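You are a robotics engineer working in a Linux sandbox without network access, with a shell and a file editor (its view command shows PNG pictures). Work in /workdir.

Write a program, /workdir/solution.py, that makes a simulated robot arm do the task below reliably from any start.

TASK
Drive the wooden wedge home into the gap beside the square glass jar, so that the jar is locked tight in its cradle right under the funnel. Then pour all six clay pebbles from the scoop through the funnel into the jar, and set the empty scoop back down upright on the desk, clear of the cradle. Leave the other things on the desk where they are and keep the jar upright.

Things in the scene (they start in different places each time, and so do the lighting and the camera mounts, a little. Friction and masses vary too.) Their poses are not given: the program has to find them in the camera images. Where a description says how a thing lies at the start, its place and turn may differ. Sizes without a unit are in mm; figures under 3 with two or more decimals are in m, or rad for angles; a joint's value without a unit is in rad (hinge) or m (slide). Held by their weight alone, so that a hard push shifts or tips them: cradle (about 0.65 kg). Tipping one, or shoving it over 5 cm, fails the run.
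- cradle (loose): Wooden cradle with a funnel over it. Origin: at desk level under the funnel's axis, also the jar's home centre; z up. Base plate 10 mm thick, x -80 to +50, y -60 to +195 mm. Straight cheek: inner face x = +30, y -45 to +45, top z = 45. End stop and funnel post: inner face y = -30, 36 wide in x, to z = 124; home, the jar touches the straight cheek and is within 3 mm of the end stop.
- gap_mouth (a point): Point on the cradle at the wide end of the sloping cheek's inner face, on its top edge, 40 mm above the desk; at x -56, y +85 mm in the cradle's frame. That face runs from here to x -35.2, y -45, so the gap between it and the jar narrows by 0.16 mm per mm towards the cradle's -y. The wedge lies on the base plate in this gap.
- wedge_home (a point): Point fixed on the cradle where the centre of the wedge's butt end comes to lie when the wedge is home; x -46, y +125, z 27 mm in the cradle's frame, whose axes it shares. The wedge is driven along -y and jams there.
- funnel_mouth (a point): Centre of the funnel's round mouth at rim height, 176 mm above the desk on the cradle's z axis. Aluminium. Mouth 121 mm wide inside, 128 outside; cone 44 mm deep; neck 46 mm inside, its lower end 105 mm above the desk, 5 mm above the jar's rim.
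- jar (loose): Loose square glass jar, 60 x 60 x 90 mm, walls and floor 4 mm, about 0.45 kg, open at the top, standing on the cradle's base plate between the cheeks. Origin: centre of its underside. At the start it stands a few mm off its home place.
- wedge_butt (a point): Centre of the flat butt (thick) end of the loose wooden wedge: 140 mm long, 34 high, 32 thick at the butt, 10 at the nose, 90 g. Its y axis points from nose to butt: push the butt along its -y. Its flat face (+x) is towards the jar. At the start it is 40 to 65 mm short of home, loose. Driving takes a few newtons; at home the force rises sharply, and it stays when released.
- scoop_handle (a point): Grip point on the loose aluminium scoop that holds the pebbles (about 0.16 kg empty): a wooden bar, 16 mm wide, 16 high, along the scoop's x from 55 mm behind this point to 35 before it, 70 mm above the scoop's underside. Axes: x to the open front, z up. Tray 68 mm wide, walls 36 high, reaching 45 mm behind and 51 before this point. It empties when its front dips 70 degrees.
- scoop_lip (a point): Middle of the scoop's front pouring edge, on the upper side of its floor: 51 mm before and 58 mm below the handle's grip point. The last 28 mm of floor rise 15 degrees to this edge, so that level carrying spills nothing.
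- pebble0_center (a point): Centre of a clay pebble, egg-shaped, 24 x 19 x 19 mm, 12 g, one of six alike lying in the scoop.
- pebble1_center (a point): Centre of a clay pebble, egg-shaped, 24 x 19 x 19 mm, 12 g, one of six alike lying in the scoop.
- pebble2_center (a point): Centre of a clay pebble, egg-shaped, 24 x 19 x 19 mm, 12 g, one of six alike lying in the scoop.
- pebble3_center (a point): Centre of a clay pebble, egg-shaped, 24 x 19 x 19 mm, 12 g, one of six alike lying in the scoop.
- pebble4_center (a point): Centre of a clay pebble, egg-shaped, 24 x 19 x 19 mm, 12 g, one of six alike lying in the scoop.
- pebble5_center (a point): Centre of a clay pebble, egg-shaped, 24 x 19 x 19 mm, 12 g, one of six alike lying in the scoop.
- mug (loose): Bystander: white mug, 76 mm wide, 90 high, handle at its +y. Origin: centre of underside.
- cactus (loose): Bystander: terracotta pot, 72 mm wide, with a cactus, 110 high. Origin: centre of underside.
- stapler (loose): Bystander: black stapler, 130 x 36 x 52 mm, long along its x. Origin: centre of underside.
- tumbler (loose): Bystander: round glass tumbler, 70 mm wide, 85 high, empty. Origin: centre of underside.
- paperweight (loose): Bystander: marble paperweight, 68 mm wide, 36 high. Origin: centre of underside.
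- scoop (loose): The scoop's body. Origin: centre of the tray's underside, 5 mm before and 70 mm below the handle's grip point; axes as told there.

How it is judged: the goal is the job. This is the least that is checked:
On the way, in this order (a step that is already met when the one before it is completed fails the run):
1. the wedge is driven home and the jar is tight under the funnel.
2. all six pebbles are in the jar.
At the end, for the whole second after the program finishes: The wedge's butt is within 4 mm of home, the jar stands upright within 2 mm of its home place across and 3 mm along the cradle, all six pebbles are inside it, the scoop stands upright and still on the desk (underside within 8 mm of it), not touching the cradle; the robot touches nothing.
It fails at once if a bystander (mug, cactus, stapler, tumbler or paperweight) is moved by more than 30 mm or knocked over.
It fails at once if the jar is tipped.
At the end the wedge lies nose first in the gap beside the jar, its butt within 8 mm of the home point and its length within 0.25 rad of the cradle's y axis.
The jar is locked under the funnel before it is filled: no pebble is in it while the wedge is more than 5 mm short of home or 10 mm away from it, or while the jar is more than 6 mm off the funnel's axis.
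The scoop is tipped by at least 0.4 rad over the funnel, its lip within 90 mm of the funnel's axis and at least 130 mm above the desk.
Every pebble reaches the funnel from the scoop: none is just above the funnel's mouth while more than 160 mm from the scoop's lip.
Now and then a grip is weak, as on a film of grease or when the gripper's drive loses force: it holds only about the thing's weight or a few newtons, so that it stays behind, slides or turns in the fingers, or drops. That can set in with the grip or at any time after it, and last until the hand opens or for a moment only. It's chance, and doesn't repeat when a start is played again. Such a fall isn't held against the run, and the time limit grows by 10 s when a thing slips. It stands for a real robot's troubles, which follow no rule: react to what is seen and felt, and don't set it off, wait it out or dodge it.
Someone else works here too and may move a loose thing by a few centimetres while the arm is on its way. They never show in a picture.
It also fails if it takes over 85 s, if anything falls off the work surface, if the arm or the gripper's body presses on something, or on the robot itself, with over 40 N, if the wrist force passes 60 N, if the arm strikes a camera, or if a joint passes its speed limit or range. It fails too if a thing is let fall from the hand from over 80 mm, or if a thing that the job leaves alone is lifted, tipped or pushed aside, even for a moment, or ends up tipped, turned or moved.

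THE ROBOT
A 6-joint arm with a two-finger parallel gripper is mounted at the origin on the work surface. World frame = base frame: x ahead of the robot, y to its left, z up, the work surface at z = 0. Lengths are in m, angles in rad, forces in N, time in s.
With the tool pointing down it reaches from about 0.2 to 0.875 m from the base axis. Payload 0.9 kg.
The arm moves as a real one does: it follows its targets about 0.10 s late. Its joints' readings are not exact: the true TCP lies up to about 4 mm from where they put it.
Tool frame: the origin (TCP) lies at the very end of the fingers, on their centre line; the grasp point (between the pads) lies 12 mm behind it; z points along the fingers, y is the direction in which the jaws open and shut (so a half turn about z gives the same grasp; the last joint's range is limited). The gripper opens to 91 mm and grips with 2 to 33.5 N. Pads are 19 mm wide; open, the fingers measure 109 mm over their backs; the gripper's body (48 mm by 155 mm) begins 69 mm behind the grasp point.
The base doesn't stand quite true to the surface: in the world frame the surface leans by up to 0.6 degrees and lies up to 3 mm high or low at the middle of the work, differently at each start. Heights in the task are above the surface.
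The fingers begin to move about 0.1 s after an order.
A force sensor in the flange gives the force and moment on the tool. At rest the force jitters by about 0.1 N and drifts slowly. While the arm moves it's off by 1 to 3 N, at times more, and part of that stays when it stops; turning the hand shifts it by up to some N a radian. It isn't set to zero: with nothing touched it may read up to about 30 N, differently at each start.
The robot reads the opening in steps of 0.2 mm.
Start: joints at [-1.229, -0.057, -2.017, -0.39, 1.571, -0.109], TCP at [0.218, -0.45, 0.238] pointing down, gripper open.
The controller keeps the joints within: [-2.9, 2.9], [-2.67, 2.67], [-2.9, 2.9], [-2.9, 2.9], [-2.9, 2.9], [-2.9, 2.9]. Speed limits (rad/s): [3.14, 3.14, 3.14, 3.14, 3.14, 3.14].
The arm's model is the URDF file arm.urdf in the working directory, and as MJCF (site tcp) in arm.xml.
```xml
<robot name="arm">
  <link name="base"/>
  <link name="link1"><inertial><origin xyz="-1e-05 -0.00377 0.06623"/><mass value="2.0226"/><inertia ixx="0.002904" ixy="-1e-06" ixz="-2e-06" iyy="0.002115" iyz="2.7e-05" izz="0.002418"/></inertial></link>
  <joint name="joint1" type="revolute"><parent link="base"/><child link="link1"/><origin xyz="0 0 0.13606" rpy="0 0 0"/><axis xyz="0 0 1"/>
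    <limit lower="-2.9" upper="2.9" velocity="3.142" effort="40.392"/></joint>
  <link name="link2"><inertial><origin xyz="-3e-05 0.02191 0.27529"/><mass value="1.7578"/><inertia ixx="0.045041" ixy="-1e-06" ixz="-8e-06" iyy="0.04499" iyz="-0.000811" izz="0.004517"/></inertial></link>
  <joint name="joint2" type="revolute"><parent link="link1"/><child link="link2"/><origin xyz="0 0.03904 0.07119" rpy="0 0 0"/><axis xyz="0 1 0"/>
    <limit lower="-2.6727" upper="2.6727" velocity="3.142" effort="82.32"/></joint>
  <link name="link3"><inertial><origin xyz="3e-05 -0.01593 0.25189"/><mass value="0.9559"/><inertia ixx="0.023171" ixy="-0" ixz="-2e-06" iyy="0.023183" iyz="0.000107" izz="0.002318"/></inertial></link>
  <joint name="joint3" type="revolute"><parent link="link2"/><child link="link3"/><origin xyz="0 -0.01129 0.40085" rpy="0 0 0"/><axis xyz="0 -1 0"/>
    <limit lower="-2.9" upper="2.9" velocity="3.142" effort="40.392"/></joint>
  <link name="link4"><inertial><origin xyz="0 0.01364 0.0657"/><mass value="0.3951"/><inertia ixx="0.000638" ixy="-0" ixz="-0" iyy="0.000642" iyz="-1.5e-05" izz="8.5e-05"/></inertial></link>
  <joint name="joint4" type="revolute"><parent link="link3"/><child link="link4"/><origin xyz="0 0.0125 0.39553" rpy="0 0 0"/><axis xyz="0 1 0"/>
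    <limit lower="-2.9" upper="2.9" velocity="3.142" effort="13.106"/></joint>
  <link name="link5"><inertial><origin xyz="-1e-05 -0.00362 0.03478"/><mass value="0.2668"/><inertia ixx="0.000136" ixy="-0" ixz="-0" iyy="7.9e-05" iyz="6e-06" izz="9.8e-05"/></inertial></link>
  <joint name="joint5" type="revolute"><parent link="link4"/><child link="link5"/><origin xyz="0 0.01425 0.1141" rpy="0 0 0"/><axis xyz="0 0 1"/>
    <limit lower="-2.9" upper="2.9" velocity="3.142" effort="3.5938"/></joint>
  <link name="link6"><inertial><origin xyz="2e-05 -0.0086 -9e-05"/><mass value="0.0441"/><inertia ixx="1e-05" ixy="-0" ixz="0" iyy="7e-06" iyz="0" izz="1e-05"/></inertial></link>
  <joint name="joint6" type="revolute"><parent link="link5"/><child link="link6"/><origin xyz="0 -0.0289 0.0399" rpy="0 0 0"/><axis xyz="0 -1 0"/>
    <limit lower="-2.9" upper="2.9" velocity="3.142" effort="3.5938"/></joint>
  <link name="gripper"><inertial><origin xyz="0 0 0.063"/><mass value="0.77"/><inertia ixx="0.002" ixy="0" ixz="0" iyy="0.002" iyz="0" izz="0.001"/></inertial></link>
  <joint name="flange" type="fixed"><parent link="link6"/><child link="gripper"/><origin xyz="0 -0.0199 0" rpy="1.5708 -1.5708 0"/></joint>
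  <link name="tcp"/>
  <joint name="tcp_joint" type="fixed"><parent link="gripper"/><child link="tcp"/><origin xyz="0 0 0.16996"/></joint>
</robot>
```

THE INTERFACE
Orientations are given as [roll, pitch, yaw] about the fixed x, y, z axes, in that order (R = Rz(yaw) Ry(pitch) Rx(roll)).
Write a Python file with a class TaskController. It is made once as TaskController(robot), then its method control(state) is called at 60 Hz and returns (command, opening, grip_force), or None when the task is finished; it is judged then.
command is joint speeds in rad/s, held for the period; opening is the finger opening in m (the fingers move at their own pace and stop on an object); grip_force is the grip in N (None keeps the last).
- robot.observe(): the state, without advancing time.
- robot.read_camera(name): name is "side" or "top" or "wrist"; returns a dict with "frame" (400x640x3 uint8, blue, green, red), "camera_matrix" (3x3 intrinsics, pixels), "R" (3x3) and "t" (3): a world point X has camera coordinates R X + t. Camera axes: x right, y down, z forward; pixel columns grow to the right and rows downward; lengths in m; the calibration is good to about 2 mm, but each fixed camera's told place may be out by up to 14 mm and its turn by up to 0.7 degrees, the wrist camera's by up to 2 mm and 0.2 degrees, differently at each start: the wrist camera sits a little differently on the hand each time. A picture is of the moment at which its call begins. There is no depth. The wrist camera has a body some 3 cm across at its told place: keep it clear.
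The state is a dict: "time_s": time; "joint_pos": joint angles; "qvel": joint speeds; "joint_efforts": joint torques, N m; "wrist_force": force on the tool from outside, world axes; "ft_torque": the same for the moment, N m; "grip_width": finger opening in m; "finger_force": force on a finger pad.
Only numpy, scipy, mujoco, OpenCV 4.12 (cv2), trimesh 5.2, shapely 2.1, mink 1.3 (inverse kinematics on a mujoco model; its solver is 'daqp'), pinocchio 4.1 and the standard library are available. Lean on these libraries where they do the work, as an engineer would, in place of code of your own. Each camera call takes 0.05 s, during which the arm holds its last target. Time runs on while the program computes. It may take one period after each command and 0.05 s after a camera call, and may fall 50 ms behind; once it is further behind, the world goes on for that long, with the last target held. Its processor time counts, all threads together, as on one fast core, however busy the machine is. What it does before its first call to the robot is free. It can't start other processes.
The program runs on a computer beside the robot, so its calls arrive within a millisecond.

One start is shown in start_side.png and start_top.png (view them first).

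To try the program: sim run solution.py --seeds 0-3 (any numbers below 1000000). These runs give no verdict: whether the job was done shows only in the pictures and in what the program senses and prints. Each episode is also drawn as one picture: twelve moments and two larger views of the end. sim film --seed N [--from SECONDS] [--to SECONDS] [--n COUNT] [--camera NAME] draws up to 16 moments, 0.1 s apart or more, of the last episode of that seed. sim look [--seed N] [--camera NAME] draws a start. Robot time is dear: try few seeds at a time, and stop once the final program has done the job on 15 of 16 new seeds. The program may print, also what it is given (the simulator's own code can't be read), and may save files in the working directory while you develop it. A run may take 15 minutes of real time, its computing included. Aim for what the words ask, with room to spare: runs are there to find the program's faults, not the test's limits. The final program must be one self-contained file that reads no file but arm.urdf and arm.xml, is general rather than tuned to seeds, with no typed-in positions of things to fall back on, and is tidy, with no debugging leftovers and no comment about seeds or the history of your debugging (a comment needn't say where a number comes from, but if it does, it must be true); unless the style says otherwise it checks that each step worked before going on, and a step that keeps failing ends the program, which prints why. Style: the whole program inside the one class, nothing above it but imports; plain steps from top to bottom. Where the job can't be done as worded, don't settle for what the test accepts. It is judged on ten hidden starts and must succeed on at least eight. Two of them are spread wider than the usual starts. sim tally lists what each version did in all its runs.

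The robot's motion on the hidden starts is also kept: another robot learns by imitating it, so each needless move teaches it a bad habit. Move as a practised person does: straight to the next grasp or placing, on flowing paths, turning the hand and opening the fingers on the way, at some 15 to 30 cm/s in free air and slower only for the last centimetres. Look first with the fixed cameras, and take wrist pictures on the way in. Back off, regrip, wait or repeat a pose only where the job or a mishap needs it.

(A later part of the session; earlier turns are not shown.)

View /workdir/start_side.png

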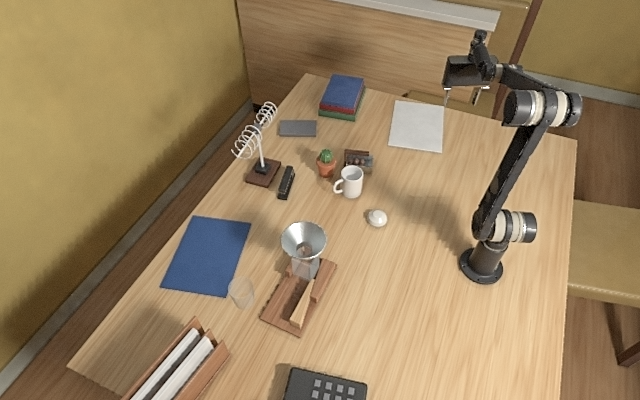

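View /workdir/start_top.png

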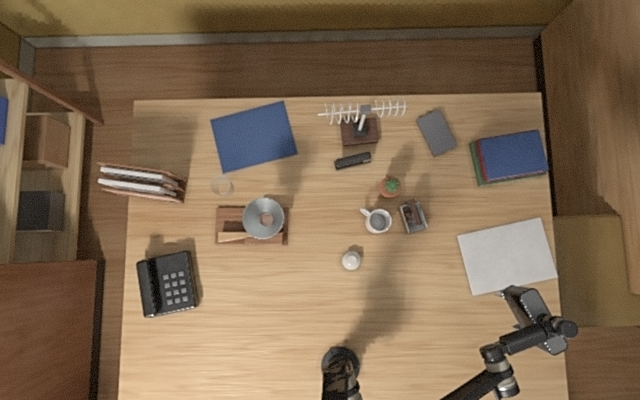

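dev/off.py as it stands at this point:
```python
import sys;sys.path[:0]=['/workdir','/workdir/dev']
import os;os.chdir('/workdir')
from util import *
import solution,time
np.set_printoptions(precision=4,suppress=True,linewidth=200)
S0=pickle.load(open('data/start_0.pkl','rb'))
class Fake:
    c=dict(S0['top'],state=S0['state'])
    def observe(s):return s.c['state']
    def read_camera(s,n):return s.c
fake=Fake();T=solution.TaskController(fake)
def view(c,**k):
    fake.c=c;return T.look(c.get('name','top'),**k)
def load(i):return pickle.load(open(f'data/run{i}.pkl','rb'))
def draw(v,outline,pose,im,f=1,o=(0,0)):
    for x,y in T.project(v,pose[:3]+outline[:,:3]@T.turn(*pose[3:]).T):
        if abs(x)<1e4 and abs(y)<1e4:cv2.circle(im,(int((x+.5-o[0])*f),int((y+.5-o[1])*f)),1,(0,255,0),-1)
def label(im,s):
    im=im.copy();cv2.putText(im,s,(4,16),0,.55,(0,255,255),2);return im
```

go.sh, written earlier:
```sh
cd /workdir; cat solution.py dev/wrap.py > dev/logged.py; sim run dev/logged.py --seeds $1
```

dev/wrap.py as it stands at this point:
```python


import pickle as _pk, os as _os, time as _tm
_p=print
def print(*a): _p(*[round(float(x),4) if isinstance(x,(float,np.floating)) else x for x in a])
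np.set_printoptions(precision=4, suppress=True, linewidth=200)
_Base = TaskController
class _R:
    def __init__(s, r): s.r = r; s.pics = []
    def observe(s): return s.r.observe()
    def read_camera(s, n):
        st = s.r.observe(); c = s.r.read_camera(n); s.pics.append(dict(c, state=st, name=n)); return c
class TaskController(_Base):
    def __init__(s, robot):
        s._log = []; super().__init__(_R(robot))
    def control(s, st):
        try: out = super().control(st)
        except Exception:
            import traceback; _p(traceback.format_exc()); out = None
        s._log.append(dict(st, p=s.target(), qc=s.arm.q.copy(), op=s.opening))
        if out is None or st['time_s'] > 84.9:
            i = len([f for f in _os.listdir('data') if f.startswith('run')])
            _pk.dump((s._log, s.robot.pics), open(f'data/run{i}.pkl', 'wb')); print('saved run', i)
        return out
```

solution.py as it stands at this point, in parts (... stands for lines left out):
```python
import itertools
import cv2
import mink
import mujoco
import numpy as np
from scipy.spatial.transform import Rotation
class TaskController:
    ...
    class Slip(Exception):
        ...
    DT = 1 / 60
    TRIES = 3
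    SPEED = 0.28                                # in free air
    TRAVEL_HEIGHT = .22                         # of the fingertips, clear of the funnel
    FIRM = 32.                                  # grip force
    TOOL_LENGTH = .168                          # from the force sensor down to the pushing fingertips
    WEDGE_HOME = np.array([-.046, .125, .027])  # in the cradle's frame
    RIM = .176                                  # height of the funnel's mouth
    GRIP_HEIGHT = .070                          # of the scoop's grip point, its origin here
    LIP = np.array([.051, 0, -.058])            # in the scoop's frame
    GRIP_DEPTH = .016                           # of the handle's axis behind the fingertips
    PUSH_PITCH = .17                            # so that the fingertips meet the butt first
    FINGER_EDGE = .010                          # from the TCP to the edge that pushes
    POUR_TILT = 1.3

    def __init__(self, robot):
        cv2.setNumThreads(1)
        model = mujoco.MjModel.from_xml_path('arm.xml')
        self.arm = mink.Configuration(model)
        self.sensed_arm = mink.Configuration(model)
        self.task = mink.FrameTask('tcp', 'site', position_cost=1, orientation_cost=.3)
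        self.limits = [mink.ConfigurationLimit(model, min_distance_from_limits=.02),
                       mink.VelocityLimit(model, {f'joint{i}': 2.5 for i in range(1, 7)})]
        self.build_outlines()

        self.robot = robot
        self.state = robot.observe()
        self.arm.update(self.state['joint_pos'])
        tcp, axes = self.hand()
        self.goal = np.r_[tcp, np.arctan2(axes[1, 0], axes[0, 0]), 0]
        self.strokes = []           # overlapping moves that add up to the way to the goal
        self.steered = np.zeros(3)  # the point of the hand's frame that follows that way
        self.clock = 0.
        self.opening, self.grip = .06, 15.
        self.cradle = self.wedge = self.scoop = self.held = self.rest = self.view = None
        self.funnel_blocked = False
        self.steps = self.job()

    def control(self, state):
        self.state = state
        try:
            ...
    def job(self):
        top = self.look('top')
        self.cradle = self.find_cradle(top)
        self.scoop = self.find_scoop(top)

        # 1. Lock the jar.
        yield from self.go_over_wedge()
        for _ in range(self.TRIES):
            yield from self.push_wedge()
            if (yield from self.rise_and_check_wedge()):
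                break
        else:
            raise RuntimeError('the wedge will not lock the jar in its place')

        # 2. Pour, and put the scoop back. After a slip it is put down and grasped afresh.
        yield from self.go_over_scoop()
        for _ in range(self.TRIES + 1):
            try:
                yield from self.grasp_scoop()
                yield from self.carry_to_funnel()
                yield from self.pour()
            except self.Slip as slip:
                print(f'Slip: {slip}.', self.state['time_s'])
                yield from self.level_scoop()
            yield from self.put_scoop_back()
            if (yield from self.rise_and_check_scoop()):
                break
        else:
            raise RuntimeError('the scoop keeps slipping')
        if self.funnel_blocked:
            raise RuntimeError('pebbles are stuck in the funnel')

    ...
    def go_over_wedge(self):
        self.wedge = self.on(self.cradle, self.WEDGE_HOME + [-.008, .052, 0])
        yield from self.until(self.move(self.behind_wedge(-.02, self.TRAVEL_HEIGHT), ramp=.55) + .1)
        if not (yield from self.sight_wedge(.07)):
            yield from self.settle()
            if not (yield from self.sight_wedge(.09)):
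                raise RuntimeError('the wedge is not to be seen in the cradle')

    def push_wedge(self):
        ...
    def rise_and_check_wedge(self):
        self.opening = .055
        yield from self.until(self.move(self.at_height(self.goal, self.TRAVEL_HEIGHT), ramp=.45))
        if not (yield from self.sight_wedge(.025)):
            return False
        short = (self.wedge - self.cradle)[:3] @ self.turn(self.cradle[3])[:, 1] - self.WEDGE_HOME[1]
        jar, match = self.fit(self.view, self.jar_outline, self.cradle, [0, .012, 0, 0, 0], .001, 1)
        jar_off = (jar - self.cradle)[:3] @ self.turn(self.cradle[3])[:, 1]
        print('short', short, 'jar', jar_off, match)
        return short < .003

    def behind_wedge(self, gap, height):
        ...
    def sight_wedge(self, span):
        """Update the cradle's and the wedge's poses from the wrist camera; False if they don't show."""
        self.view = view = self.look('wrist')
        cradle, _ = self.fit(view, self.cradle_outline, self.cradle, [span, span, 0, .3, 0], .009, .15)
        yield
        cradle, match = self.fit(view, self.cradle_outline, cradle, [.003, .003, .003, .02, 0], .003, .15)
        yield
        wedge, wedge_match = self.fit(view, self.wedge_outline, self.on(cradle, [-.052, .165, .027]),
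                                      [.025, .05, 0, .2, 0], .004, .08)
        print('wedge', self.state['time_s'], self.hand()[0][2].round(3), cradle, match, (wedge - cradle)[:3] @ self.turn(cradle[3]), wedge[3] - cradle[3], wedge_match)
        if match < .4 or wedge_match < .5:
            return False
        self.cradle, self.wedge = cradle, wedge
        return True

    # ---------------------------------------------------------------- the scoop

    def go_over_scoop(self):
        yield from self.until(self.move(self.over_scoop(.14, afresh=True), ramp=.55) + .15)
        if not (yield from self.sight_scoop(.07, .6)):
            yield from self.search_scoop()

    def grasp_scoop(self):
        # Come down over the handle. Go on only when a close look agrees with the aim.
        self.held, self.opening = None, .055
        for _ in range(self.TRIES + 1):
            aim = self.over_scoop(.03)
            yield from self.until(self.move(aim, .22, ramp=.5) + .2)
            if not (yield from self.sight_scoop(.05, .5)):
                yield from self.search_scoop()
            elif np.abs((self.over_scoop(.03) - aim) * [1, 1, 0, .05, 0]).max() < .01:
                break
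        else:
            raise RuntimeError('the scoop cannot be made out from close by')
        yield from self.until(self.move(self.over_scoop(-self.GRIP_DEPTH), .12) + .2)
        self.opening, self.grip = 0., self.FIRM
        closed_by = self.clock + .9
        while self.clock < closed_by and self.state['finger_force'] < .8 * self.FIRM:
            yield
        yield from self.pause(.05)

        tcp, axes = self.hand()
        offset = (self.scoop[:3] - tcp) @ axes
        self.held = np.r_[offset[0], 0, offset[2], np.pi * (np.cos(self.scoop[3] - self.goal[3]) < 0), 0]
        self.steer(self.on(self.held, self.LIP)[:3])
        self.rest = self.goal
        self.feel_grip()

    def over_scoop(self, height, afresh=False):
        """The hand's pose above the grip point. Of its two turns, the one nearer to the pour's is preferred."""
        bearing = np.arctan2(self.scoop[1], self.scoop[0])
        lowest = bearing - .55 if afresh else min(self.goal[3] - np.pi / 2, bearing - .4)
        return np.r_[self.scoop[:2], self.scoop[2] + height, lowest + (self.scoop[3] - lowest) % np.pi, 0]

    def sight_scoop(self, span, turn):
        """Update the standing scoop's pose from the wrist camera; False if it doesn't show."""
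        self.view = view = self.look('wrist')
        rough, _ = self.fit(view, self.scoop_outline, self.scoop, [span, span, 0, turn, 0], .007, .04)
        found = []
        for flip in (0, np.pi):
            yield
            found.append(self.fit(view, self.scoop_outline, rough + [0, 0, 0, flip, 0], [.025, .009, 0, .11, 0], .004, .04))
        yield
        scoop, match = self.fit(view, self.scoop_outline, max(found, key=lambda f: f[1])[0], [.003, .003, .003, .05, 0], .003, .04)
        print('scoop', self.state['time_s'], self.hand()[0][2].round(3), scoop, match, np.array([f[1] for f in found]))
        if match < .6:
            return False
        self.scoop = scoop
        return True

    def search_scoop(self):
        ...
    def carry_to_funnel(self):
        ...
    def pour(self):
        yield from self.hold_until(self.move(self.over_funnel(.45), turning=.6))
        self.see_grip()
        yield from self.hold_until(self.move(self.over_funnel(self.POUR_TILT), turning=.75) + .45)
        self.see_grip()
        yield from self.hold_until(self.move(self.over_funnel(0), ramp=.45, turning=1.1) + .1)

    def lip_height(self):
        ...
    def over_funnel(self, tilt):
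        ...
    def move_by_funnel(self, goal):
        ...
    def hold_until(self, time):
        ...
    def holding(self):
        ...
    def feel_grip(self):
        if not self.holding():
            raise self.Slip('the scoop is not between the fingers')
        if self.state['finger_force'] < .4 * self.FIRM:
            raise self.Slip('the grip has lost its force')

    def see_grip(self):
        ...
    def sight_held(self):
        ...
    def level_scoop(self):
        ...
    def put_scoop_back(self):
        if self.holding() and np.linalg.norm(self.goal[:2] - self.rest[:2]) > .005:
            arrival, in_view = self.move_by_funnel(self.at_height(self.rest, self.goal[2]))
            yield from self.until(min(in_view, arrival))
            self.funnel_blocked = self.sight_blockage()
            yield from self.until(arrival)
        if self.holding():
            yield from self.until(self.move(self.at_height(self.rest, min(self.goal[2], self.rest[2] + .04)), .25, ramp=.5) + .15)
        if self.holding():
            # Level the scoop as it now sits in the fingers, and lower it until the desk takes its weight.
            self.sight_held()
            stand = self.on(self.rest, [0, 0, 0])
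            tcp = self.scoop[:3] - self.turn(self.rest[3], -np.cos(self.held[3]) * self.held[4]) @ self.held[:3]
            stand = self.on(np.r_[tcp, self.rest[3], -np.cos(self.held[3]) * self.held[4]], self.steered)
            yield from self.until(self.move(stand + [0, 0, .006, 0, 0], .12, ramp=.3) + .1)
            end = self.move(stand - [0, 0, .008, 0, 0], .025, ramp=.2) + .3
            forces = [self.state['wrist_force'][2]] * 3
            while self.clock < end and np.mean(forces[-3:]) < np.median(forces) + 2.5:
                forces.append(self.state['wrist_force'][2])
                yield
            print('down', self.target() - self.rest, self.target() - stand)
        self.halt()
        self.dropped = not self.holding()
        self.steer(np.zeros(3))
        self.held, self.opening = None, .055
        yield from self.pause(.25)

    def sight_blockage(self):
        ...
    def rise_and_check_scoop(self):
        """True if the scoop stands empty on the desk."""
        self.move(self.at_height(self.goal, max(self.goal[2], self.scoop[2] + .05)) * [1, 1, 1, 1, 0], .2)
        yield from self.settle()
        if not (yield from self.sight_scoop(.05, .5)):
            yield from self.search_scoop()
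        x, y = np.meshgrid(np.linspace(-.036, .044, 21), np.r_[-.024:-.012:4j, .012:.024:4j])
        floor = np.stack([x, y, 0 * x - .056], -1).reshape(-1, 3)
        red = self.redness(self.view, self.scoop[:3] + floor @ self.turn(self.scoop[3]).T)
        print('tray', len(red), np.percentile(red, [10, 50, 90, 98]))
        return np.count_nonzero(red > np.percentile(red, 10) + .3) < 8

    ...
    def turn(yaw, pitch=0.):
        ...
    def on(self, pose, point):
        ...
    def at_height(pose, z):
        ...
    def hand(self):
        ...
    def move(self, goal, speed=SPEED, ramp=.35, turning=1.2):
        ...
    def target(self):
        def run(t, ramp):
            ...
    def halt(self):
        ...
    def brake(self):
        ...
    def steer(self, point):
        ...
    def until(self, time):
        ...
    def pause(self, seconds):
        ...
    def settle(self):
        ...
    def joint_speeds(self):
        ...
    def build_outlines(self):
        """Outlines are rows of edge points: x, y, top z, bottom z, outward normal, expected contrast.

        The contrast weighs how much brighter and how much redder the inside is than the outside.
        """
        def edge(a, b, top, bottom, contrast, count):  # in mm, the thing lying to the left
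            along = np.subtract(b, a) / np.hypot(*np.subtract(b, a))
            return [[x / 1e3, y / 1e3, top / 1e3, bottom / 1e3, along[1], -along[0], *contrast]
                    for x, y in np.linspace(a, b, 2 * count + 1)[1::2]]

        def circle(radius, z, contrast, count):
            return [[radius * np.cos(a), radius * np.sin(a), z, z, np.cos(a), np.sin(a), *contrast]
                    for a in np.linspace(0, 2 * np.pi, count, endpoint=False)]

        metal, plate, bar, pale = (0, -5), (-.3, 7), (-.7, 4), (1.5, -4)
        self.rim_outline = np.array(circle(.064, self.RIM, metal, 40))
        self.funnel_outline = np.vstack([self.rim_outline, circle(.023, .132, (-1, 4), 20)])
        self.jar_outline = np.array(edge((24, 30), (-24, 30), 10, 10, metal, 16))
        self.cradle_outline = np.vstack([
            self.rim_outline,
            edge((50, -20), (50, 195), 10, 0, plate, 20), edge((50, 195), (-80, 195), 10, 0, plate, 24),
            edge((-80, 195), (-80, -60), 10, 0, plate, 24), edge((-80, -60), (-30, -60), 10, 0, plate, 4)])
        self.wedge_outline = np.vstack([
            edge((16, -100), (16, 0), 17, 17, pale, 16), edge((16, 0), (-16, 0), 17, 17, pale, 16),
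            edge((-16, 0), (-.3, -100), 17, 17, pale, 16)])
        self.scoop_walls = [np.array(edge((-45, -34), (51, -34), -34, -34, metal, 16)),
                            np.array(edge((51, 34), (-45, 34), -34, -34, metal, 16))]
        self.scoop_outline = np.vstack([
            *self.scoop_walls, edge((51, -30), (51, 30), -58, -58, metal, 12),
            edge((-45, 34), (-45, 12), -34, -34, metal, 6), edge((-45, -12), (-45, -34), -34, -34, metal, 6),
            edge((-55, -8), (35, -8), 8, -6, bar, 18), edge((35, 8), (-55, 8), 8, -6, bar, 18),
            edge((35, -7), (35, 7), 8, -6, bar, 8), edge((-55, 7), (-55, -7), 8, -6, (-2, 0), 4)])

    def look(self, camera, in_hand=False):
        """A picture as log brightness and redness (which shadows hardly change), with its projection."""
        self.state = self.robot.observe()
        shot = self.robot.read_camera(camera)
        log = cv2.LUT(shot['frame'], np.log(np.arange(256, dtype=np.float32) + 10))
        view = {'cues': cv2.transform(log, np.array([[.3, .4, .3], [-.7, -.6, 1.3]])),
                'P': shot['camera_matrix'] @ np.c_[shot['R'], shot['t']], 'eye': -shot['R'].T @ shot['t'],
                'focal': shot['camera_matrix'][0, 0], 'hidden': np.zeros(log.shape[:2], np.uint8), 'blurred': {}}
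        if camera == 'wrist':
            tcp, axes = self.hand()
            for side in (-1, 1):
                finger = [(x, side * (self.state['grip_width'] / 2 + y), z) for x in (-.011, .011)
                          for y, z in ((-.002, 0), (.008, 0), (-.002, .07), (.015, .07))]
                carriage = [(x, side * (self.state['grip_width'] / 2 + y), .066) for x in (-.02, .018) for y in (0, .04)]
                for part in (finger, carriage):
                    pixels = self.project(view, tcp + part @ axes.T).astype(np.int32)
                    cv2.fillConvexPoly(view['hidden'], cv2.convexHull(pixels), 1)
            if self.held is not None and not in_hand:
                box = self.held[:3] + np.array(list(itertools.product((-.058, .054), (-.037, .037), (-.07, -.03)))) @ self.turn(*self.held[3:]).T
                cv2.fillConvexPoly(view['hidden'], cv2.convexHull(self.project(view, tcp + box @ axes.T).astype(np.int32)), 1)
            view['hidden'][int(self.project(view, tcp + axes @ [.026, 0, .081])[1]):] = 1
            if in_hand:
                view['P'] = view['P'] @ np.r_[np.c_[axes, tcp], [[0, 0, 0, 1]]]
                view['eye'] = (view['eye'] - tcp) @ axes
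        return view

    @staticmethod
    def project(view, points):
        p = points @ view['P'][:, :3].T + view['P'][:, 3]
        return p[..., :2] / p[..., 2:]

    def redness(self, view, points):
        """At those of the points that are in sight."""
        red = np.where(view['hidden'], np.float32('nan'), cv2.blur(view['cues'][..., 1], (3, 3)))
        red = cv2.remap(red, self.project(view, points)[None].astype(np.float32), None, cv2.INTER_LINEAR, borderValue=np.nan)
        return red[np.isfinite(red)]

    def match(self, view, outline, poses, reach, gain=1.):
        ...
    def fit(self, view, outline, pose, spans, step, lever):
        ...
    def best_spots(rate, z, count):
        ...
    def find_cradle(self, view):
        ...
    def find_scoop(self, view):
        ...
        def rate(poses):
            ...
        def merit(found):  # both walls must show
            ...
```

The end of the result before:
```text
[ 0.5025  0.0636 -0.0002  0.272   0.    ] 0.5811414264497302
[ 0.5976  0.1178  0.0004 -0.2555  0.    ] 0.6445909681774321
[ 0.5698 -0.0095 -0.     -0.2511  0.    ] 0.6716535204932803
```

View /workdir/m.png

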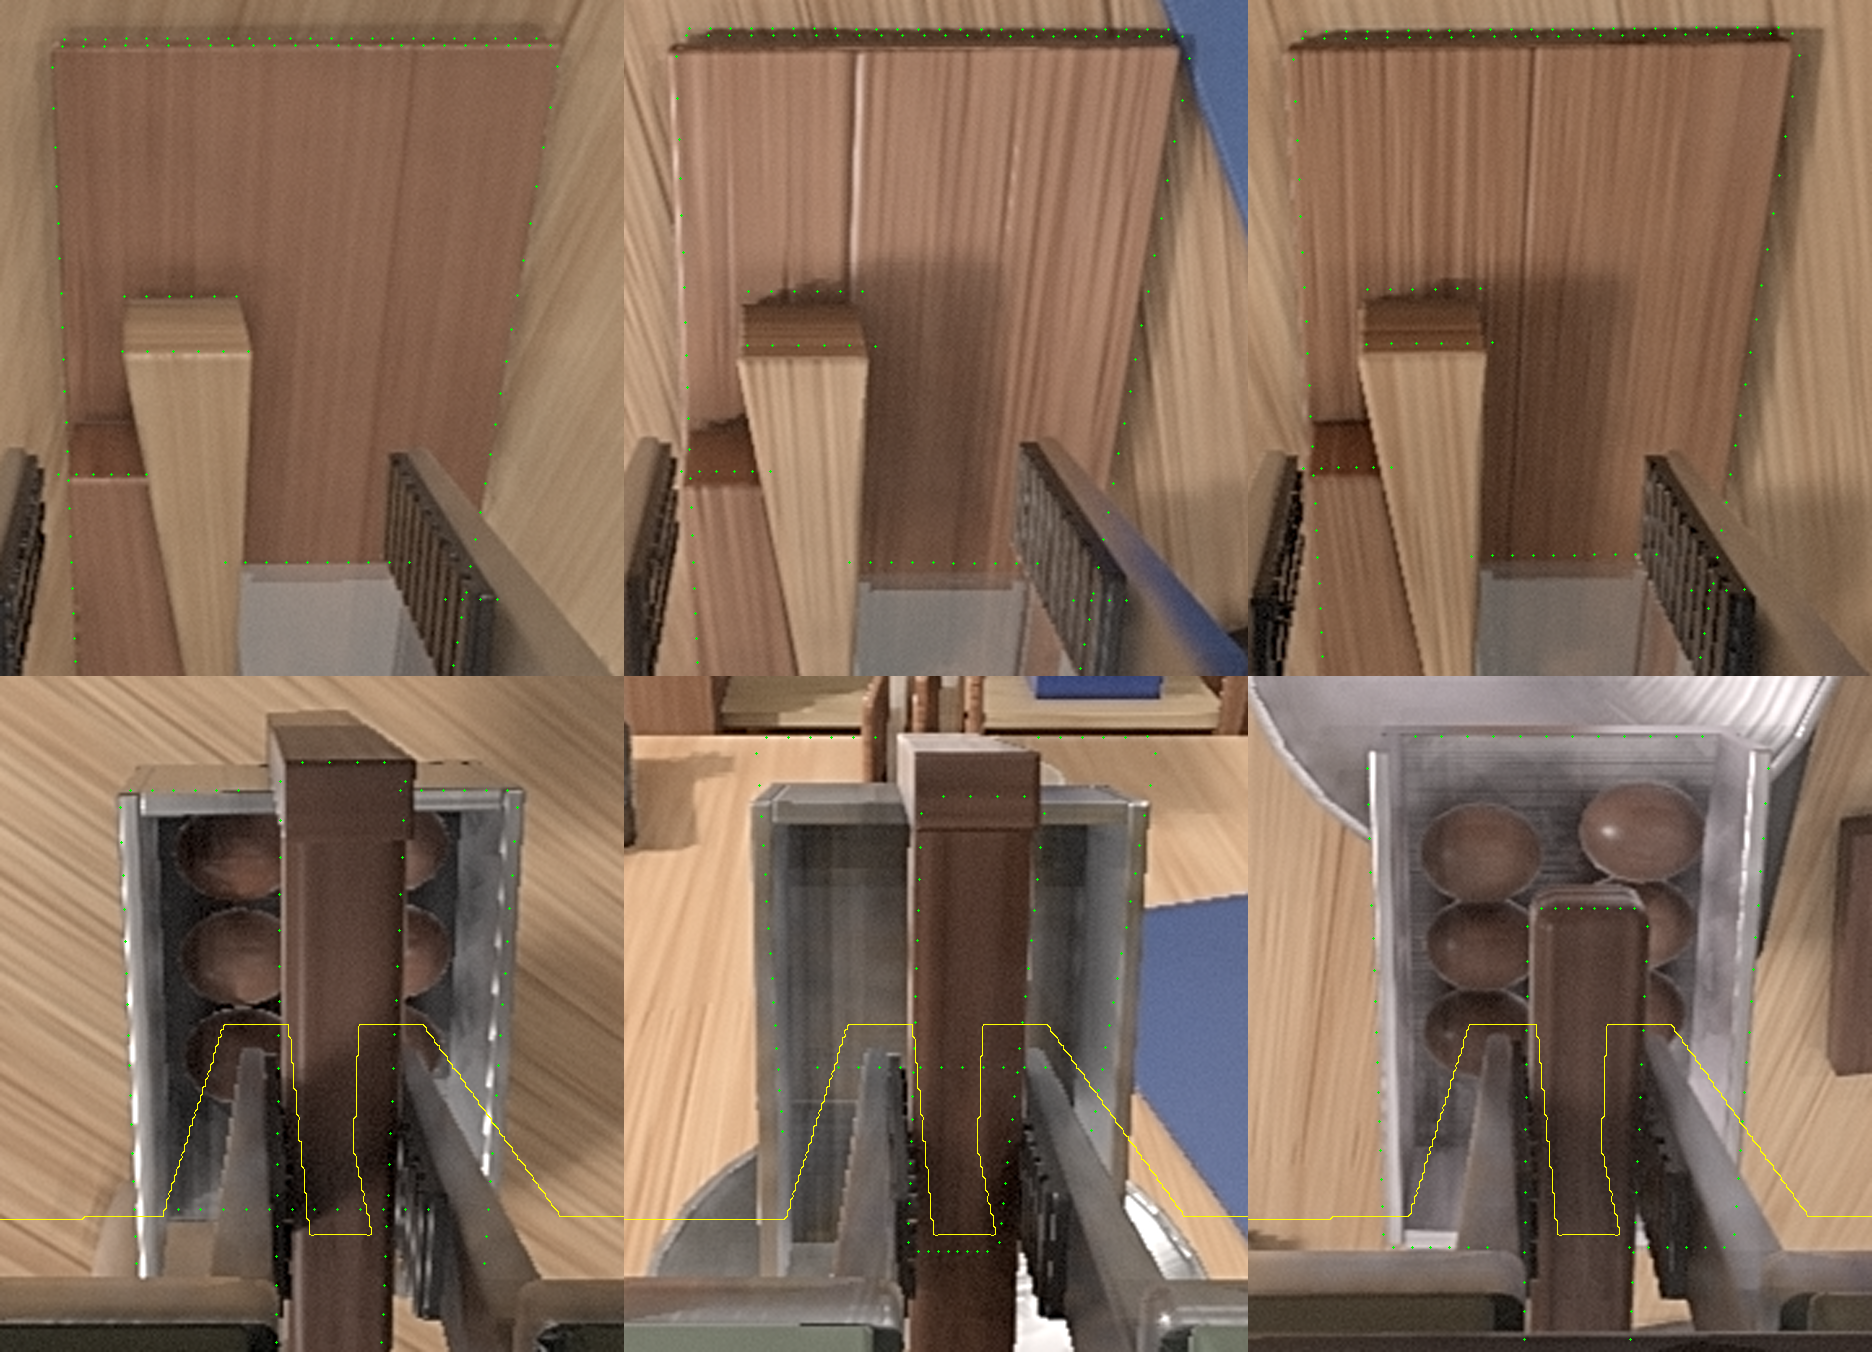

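```bash
cd /workdir; python - <<'E'
s=open('solution.py').read()
def rep(a,b,n=1):
    global s
    assert a in s,a
    s=s.replace(a,b)
def between(a,b,new):
    global s
    i=s.index(a);j=s.index(b,i);s=s[:i]+new+s[j:]
rep("""        yield
        wedge, wedge_match = self.fit(view, self.wedge_outline, self.on(cradle, [-.052, .165, .027]),
                                      [.025, .05, 0, .2, 0], .004, .08)""","""        cradle, _ = self.fit(view, self.cheek_outline, cradle, [0, .005, 0, 0, 0], .001, 1)
        yield
        wedge, wedge_match = self.fit(view, self.wedge_outline, self.on(cradle, [-.052, .16, .027]),
                                      [.018, .045, 0, .12, 0], .003, .08)""")
rep("edge((24, 30), (-24, 30), 10, 10, metal, 16))","edge((24, 30), (-24, 30), 14, 14, metal, 16))\n        self.cheek_outline = np.array(edge((-59, 85), (-77, 85), 40, 40, (2, -2), 12))")
rep("[0, .012, 0, 0, 0], .001, 1)","[0, .007, 0, 0, 0], .001, 1)")
rep("edge((35, -7), (35, 7), 8, -6, bar, 8),","edge((35, -7), (35, 7), 8, -8, bar, 8),")
rep("(-45, -34), (51, -34)","(-45, -33.5), (51, -33.5)");rep("(51, 34), (-45, 34)","(51, 33.5), (-45, 33.5)")
rep("self.TRAVEL_HEIGHT), ramp=.55) + .1)","self.TRAVEL_HEIGHT), ramp=.55) + .2)")
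rep("        yield from self.go_over_scoop()\n","        yield from self.go_over_scoop()\n        yield from self.come_down_to_scoop()\n")
between("    def grasp_scoop(self):","        self.opening, self.grip = 0., self.FIRM",'''    def come_down_to_scoop(self):
        """To just above the handle. Goes on only when a close look agrees with the aim."""
        for _ in range(self.TRIES + 1):
            aim = self.over_scoop(self.HOVER)
            yield from self.until(self.move(aim, .22, ramp=.5) + .2)
            if not (yield from self.sight_scoop(.05, .5)):
                yield from self.search_scoop()
            elif self.aimed_at_scoop():
                return
        raise RuntimeError('the scoop cannot be made out from close by')

    def aimed_at_scoop(self):
        return np.abs((self.over_scoop(self.HOVER) - self.goal) * [1, 1, .3, .05, 0]).max() < .01

    def grasp_scoop(self):
        if not self.aimed_at_scoop():
            yield from self.come_down_to_scoop()
        yield from self.until(self.move(self.over_scoop(-self.GRIP_DEPTH), .12) + .05)
''')
rep("        yield from self.go_over_scoop()\n        yield from self.come_down_to_scoop()\n","        yield from self.go_over_scoop()\n")
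rep("    PUSH_PITCH =","    HOVER = .032                                # of the fingertips over the grip point, for a last look\n    PUSH_PITCH =")
rep("< .4 * self.FIRM","< .7 * self.FIRM")
rep("""turning=.75) + .45)
        self.see_grip()
""","""turning=.75) + .45)
""")
rep("max(self.goal[2], self.scoop[2] + .05)) * [1, 1, 1, 1, 0], .2)\n        yield from self.settle()","max(self.goal[2], self.scoop[2] + self.HOVER)) * [1, 1, 1, 1, 0], .2)\n        yield from self.settle()")
rep("if match < .6:\n            return False\n        self.scoop","if match < .52:\n            return False\n        self.scoop")
between("        x, y = np.meshgrid(np.linspace(-.036","        print('tray'",'''        x, y = np.meshgrid(np.linspace(-.034, .04, 20), np.linspace(-.024, .024, 17))
        floor = np.stack([x, y, 0 * x - .056], -1).reshape(-1, 3)
        self.hide(self.view, self.scoop, (-.058, .038), (-.01, .01), (-.009, .009))
        red = self.redness(self.view, self.scoop[:3] + floor @ self.turn(self.scoop[3]).T)
''')
between("            tcp, axes = self.hand()\n            for side","        return view\n",'''            tcp, axes = self.hand()
            in_world = view['P'], view['eye']
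            view['P'], view['eye'] = view['P'] @ np.r_[np.c_[axes, tcp], [[0, 0, 0, 1]]], (view['eye'] - tcp) @ axes
            pad, origin = self.state['grip_width'] / 2, np.zeros(5)
            for side in (-1, 1):
                self.hide(view, origin, (-.01, .01), side * (pad + np.array([-.001, .011])), (0, .07))
                self.hide(view, origin, (-.02, .018), side * (pad + np.array([0, .04])), (.066, .08))
            self.hide(view, origin, (-.024, .026), (-.09, .09), (.081, .1))
            if not in_hand:
                if self.held is not None:
                    self.hide(view, self.held, (-.058, .054), (-.037, .037), (-.07, .008))
                view['P'], view['eye'] = in_world
''')
rep('''    def redness(''','''    def hide(self, view, pose, *ranges):
        """Rule out the part of the picture that a box covers, given by its x, y and z ranges about `pose`."""
        corners = pose[:3] + np.array(list(itertools.product(*ranges))) @ self.turn(*pose[3:]).T
        cv2.fillConvexPoly(view['hidden'], cv2.convexHull(self.project(view, corners).astype(np.int32)), 1)

    def redness(''')
rep("            stand = self.on(self.rest, [0, 0, 0])\n","")
rep("        self.dropped = not self.holding()\n","")
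open('solution.py','w').write(s)
w=open('dev/wrap.py').read()
w=w.replace("        try: out =","""        if INJ:
            if s.held is not None and not hasattr(s, '_t0'): s._t0 = st['time_s']
            s._on = hasattr(s, '_t0') and not hasattr(s, '_over') and INJ[0] < st['time_s'] - s._t0 < INJ[0] + INJ[2]
            if hasattr(s, '_t0') and s.opening > .02: s._over = 1
            if INJ[3] and hasattr(s, '_t0') and not hasattr(s, '_over'): st = dict(st, finger_force=32.)
        try: out =""").replace("        return out","        if INJ and s._on and out is not None: out = (out[0], out[1], INJ[1])\n        return out")
w=w.replace("    def observe(s): return s.r.observe()","    def observe(s): return dict(s.r.observe(), finger_force=32.) if INJ and INJ[3] else s.r.observe()")
open('dev/wrap.py','w').write(w)
open('dev/go.sh','w').write('cd /workdir; (cat solution.py; echo "INJ = ${2:-None}"; cat dev/wrap.py) > dev/logged.py; sim run dev/logged.py --seeds $1 | grep -v drawn\n')
E
cd dev; cat > re1.py <<'E'
from off import *
def run(g):
    try:
        while 1:next(g)
    except StopIteration as e:return e.value
for r,c in ((1,[0.49,0.0826,0,0.2562,0]),(2,[0.5896,0.12,0,-0.285,0]),(3,[0.5157,-0.0123,0,0.0232,0]),(4,[0.5789,-0.0077,0,-0.2859,0])):
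    log,pics=load(r);T.cradle=np.array(c)
    for i,p in enumerate(pics[1:4]):
        fake.c=p;t=time.time();run(T.sight_wedge(.07 if i==0 else .05));dt=time.time()-t
    jar,m=T.fit(T.view,T.jar_outline,T.cradle,[0,.007,0,0,0],.001,1);print('  jar',(jar-T.cradle)[:3]@T.turn(T.cradle[3])[:,1],m,dt)
E
python re1.py; cd ..; sh dev/go.sh 5-8
```

```text
wedge 2.7833 0.222 [ 0.502   0.0644 -0.0018  0.2709  0.    ] 0.6766443373281744 [-0.0546  0.1756  0.027 ] 0.017759999999999998 0.961292028427124
wedge 3.65 0.119 [ 0.5052  0.0564 -0.0005  0.2716  0.    ] 0.6008895238240559 [-0.0541  0.1792  0.027 ] 0.010740000000000027 0.9062460849159643
wedge 7.3333 0.135 [ 0.5027  0.0628 -0.0002  0.2724  0.    ] 0.5915122372763497 [-0.0455  0.1256  0.027 ] 0.0024336000000000357 0.7723022129224695
  jar 0.0038639999999999937 0.9346453121730259 0.04120349884033203
wedge 3.25 0.224 [ 0.5986  0.115   0.0021 -0.2472  0.    ] 0.6461234948573968 [-0.0572  0.1801  0.027 ] 0.0061271999999999716 0.9867097536722819
wedge 4.1167 0.123 [ 0.5963  0.1106  0.0005 -0.2543  0.    ] 0.598565453574771 [-0.0569  0.1843  0.027 ] 0.010499999999999982 0.9750559670584542
wedge 8.3 0.132 [ 0.5962  0.1131 -0.     -0.2564  0.    ] 0.6754385289691743 [-0.0481  0.1263  0.027 ] 0.0041495999999999755 0.8967798406427557
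  jar -0.0028560000000000248 0.8180310726165771 0.03944134712219238
wedge 2.5917 0.223 [ 0.5122 -0.0057 -0.0034  0.0202  0.    ] 0.6907871944803587 [-0.0592  0.1728  0.027 ] 0.03674400000000001 0.9973381360371908
wedge 3.475 0.119 [ 0.5138 -0.0011 -0.0004  0.0493  0.    ] 0.6234809330531529 [-0.0558  0.1713  0.027 ] 0.010931999999999997 0.9925035996870561
wedge 7.025 0.133 [ 0.5129 -0.003  -0.0002  0.0487  0.    ] 0.7218772456759498 [-0.0468  0.1246  0.027 ] -0.003972000000000003 0.9180558246114979
  jar 0.0031359999999999977 0.8960019520350865 0.044157981872558594
wedge 2.8333 0.224 [ 0.5681 -0.0095  0.0032 -0.2563  0.    ] 0.8020234284577547 [-0.0568  0.1815  0.027 ] 0.01659360000000004 0.9920226732889811
wedge 3.7 0.124 [ 0.5693 -0.0052 -0.0011 -0.2591  0.    ] 0.618355047135126 [-0.0572  0.1754  0.027 ] 0.014822400000000069 0.9911294416947798
wedge 7.5833 0.136 [ 0.5686 -0.0113  0.0008 -0.2534  0.    ] 0.7443285556066603 [-0.0477  0.1248  0.027 ] 0.0008904000000000134 0.8860354216202445
  jar 0.003920000000000003 0.8500118255615234 0.04048323631286621
seed 5: ran (29.55 s, 0.15 s of it while the program computed)
  peaks (forces smoothed over 0.04 s; joint_speed as a share of its limit): {'wrist_N': 6.26, 'joint_speed': 0.49}
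  printed:
    top cradle [ 0.5583  0.1845  0.     -0.1631  0.    ] 0.7539
    top scoop [ 0.5763 -0.1998  0.07   -2.4051  0.    ] [0.5924 0.642  0.6628 0.698  0.9231 1.0794]
    wedge 3.5833 0.223 [ 0.5599  0.1889  0.0025 -0.1333  0.    ] 0.7713 [-0.0563  0.1897  0.027 ] 0.0048 0.9713
    wedge 4.4667 0.11 [ 0.5592  0.1823  0.0072 -0.1324  0.    ] 0.5947 [-0.0564  0.1971  0.027 ] 0.0026 0.9477
    push 0.003 1.1276 3.2734
    wedge 8.4167 0.156 [ 0.5615  0.1917  0.0088 -0.1192  0.    ] 0.6745 [-0.0494  0.1365  0.027 ] -0.001 0.8243
    short 0.0115 jar 0.004 0.877
    wedge 9.25 0.116 [ 0.5607  0.1923  0.0091 -0.1213  0.    ] 0.6978 [-0.0478  0.1233  0.027 ] 0.0075 0.8841
    wedge 9.7833 0.096 [ 0.5613  0.1912  0.0061 -0.1192  0.    ] 0.5939 [-0.0481  0.1235  0.027 ] 0.0022 0.8792
    push -0.0067 0.0 1.6946
    wedge 13.3833 0.155 [ 0.5615  0.1922  0.0091 -0.117   0.    ] 0.7114 [-0.0479  0.1228  0.027 ] -0.0029 0.8206
    short -0.0022 jar 0.0036 0.8671
    scoop 15.55 0.214 [ 0.5827 -0.2008  0.0669 -2.3828  0.    ] 0.8279 [0.8192 0.5777]
    scoop 16.3667 0.119 [ 0.5833 -0.2013  0.0663 -2.3828  0.    ] 0.7082 [0.7025 0.4714]
    held 18.0167 [-0.0003  0.      0.013   3.1416  0.    ] 0.65 [ 0.0044 -0.0018  0.015   3.1416 -0.1748] 0.6463 0.0127
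    funnel 19.6333 [ 0.0001 -0.0084  0.      0.      0.    ] 0.6061
    held 20.95 [-0.0003  0.      0.013   3.1416  0.    ] 0.6304 [-0.0036 -0.0017  0.008   3.1416  0.0472] 0.6161 0.0075
    cone 0.5989 331 [-0.0267 -0.0188  0.005   0.016 ]
    held 26.3333 [-0.0003  0.      0.013   3.1416  0.    ] 0.6092 [ 0.0022 -0.0007  0.0151  3.1416 -0.1499] 0.6078 0.0118
    down [ 0.0002  0.0002 -0.0018  0.      0.    ] [ 0.      0.     -0.0048  0.      0.    ]
    scoop 28.25 0.1 [ 0.5856 -0.2074  0.0642 -2.3887  0.    ] 0.7793 [0.7462 0.6155]
    tray 148 [0.0035 0.0106 0.0173 0.0265]
    saved run 7
seed 6: ran (25.97 s, 0.12 s of it while the program computed)
  peaks (forces smoothed over 0.04 s; joint_speed as a share of its limit): {'wrist_N': 5.7, 'joint_speed': 0.45}
  printed:
    top cradle [0.6171 0.2048 0.     0.2164 0.    ] 0.6308
    top scoop [ 0.4668 -0.3549  0.07   -0.1946  0.    ] [0.2992 0.3428 0.4315 0.6204 0.9568 1.0467]
    wedge 3.55 0.223 [0.6281 0.2059 0.0004 0.2582 0.    ] 0.6746 [-0.0565  0.1803  0.027 ] -0.0054 0.9912
    wedge 4.4167 0.109 [0.628  0.1988 0.0034 0.2484 0.    ] 0.6196 [-0.0561  0.1861  0.027 ] 0.0037 0.9721
    push 0.003 0.7516 3.1278
    wedge 8.2833 0.157 [0.6291 0.1988 0.003  0.2589 0.    ] 0.7539 [-0.0474  0.1259  0.027 ] -0.0024 0.9233
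    short 0.0009 jar -0.0024 0.8245
    scoop 11.0 0.214 [ 0.4677 -0.3505  0.0751 -0.1963  0.    ] 0.8242 [0.793  0.5668]
    scoop 11.7833 0.127 [ 0.4675 -0.352   0.0751 -0.1992  0.    ] 0.7116 [0.7116 0.442 ]
    held 13.35 [-0.0031  0.      0.0131  0.      0.    ] 0.7179 [-0.0062 -0.0021  0.0115  0.     -0.0663] 0.7153 0.0029
    funnel 15.8 [-0.001   0.0022  0.      0.      0.    ] 0.4772
    held 17.0 [-0.0031  0.      0.0131  0.      0.    ] 0.4322 [ 0.0112 -0.0004  0.0143  0.     -0.0279] 0.3965 0.0161
    cone 0.531 392 [0.0097 0.0207 0.031  0.0411]
    held 22.7667 [-0.0031  0.      0.0131  0.      0.    ] 0.7475 [-0.0032 -0.0018  0.0122  0.     -0.0578] 0.7511 0.0042
    down [ 0.003  -0.0006 -0.0016  0.      0.    ] [ 0.      0.     -0.0044  0.      0.    ]
    scoop 24.6667 0.109 [ 0.4738 -0.3547  0.0755 -0.1889  0.    ] 0.8376 [0.8426 0.5458]
    tray 171 [0.0252 0.0279 0.031  0.0329]
    saved run 6
seed 7: ran (23.02 s, 0.12 s of it while the program computed)
  peaks (forces smoothed over 0.04 s; joint_speed as a share of its limit): {'wrist_N': 6.37, 'joint_speed': 0.45}
  printed:
    top cradle [ 0.4932  0.067   0.     -0.1885  0.    ] 0.7687
    top scoop [ 0.4956 -0.2123  0.07   -2.2347  0.    ] [0.4372 0.4464 0.4993 0.5202 0.9966 1.118 ]
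    wedge 3.0833 0.223 [ 0.4931  0.0682  0.0046 -0.1649  0.    ] 0.6512 [-0.0569  0.178   0.027 ] 0.0038 0.9938
    wedge 3.9333 0.114 [ 0.4928  0.0726  0.0084 -0.1726  0.    ] 0.5465 [-0.0572  0.1762  0.027 ] 0.0115 0.9863
    push -0.0046 0.2517 1.8984
    wedge 8.0667 0.157 [ 0.4948  0.0735  0.0117 -0.1613  0.    ] 0.6201 [-0.0492  0.1237  0.027 ] -0.0008 0.8603
    short -0.0013 jar 0.0052 0.824
    scoop 9.8667 0.214 [ 0.49   -0.2132  0.0682 -2.2388  0.    ] 0.7655 [0.7366 0.5323]
    scoop 10.6667 0.122 [ 0.4903 -0.2124  0.068  -2.2216  0.    ] 0.7318 [0.7188 0.5093]
    held 12.3 [0.0013 0.     0.0132 3.1416 0.    ] 0.5902 [ 0.0063  0.0005  0.0184  3.1416 -0.1453] 0.5854 0.0135
    funnel 13.5333 [-0.0015 -0.0081  0.      0.      0.    ] 0.5812
    held 14.8333 [0.0013 0.     0.0132 3.1416 0.    ] 0.5197 [ 0.0062 -0.0005  0.0155  3.1416 -0.1569] 0.6042 0.0116
    cone 0.6168 325 [0.0036 0.0158 0.0307 0.0411]
    held 19.85 [0.0013 0.     0.0132 3.1416 0.    ] 0.7184 [ 0.0036  0.0001  0.0168  3.1416 -0.1184] 0.8003 0.0108
    down [-0.0008 -0.0011 -0.0008  0.      0.    ] [ 0.      0.     -0.0036  0.      0.    ]
    scoop 21.7167 0.102 [ 0.4917 -0.218   0.0676 -2.2264  0.    ] 0.7729 [0.7696 0.6464]
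    tray 140 [0.0184 0.0286 0.0343 0.0392]
    saved run 5
seed 8: ran (24.6 s, 0.17 s of it while the program computed)
  peaks (forces smoothed over 0.04 s; joint_speed as a share of its limit): {'wrist_N': 8.59, 'joint_speed': 0.5}
  printed:
    top cradle [0.5925 0.2429 0.     0.1254 0.    ] 0.6393
    top scoop [ 0.5439 -0.0869  0.07   -2.4213  0.    ] [0.3594 0.5419 0.6327 0.6606 0.8417 1.0624]
    wedge 3.7333 0.223 [ 0.5977  0.2536 -0.001   0.181   0.    ] 0.6256 [-0.0568  0.1794  0.027 ] -0.0048 0.9908
    wedge 4.6167 0.107 [ 0.5945  0.2582 -0.0019  0.1723  0.    ] 0.5933 [-0.0565  0.1725  0.027 ] 0.0043 0.9744
    push -0.0051 0.2796 1.7875
    wedge 9.0667 0.156 [ 0.5956  0.25   -0.0013  0.1711  0.    ] 0.6689 [-0.0476  0.1262  0.027 ] -0.0043 0.9031
    short 0.0012 jar 0.0031 0.8469
    scoop 11.0167 0.215 [ 0.5415 -0.0769  0.0703 -2.4178  0.    ] 0.8224 [0.8251 0.5713]
    scoop 11.8167 0.123 [ 0.5414 -0.0759  0.0683 -2.4079  0.    ] 0.7439 [0.7346 0.5523]
    held 13.4 [-0.0026  0.      0.0132  3.1416  0.    ] 0.5973 [-0.0005 -0.0005  0.0175  3.1416 -0.0707] 0.6066 0.0083
    funnel 14.75 [-0.0018  0.0046  0.      0.      0.    ] 0.6287
    held 16.1 [-0.0026  0.      0.0132  3.1416  0.    ] 0.4569 [-0.0035  0.0003  0.0137  3.1416 -0.1685] 0.4979 0.0141
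    cone 0.5693 362 [-0.0308 -0.0201  0.0007  0.0245]
    held 21.2833 [-0.0026  0.      0.0132  3.1416  0.    ] 0.5092 [-0.0037 -0.0001  0.0123  3.1416 -0.2271] 0.7244 0.0177
    down [ 0.0132  0.012  -0.0109  0.     -0.2271] [ 0.      0.     -0.0048  0.      0.    ]
    scoop 23.3 0.101 [ 0.5457 -0.0751  0.0716 -2.4186  0.    ] 0.864 [0.8477 0.6616]
    tray 140 [-0.0025  0.0041  0.0088  0.0106]
    saved run 8
4 run
```

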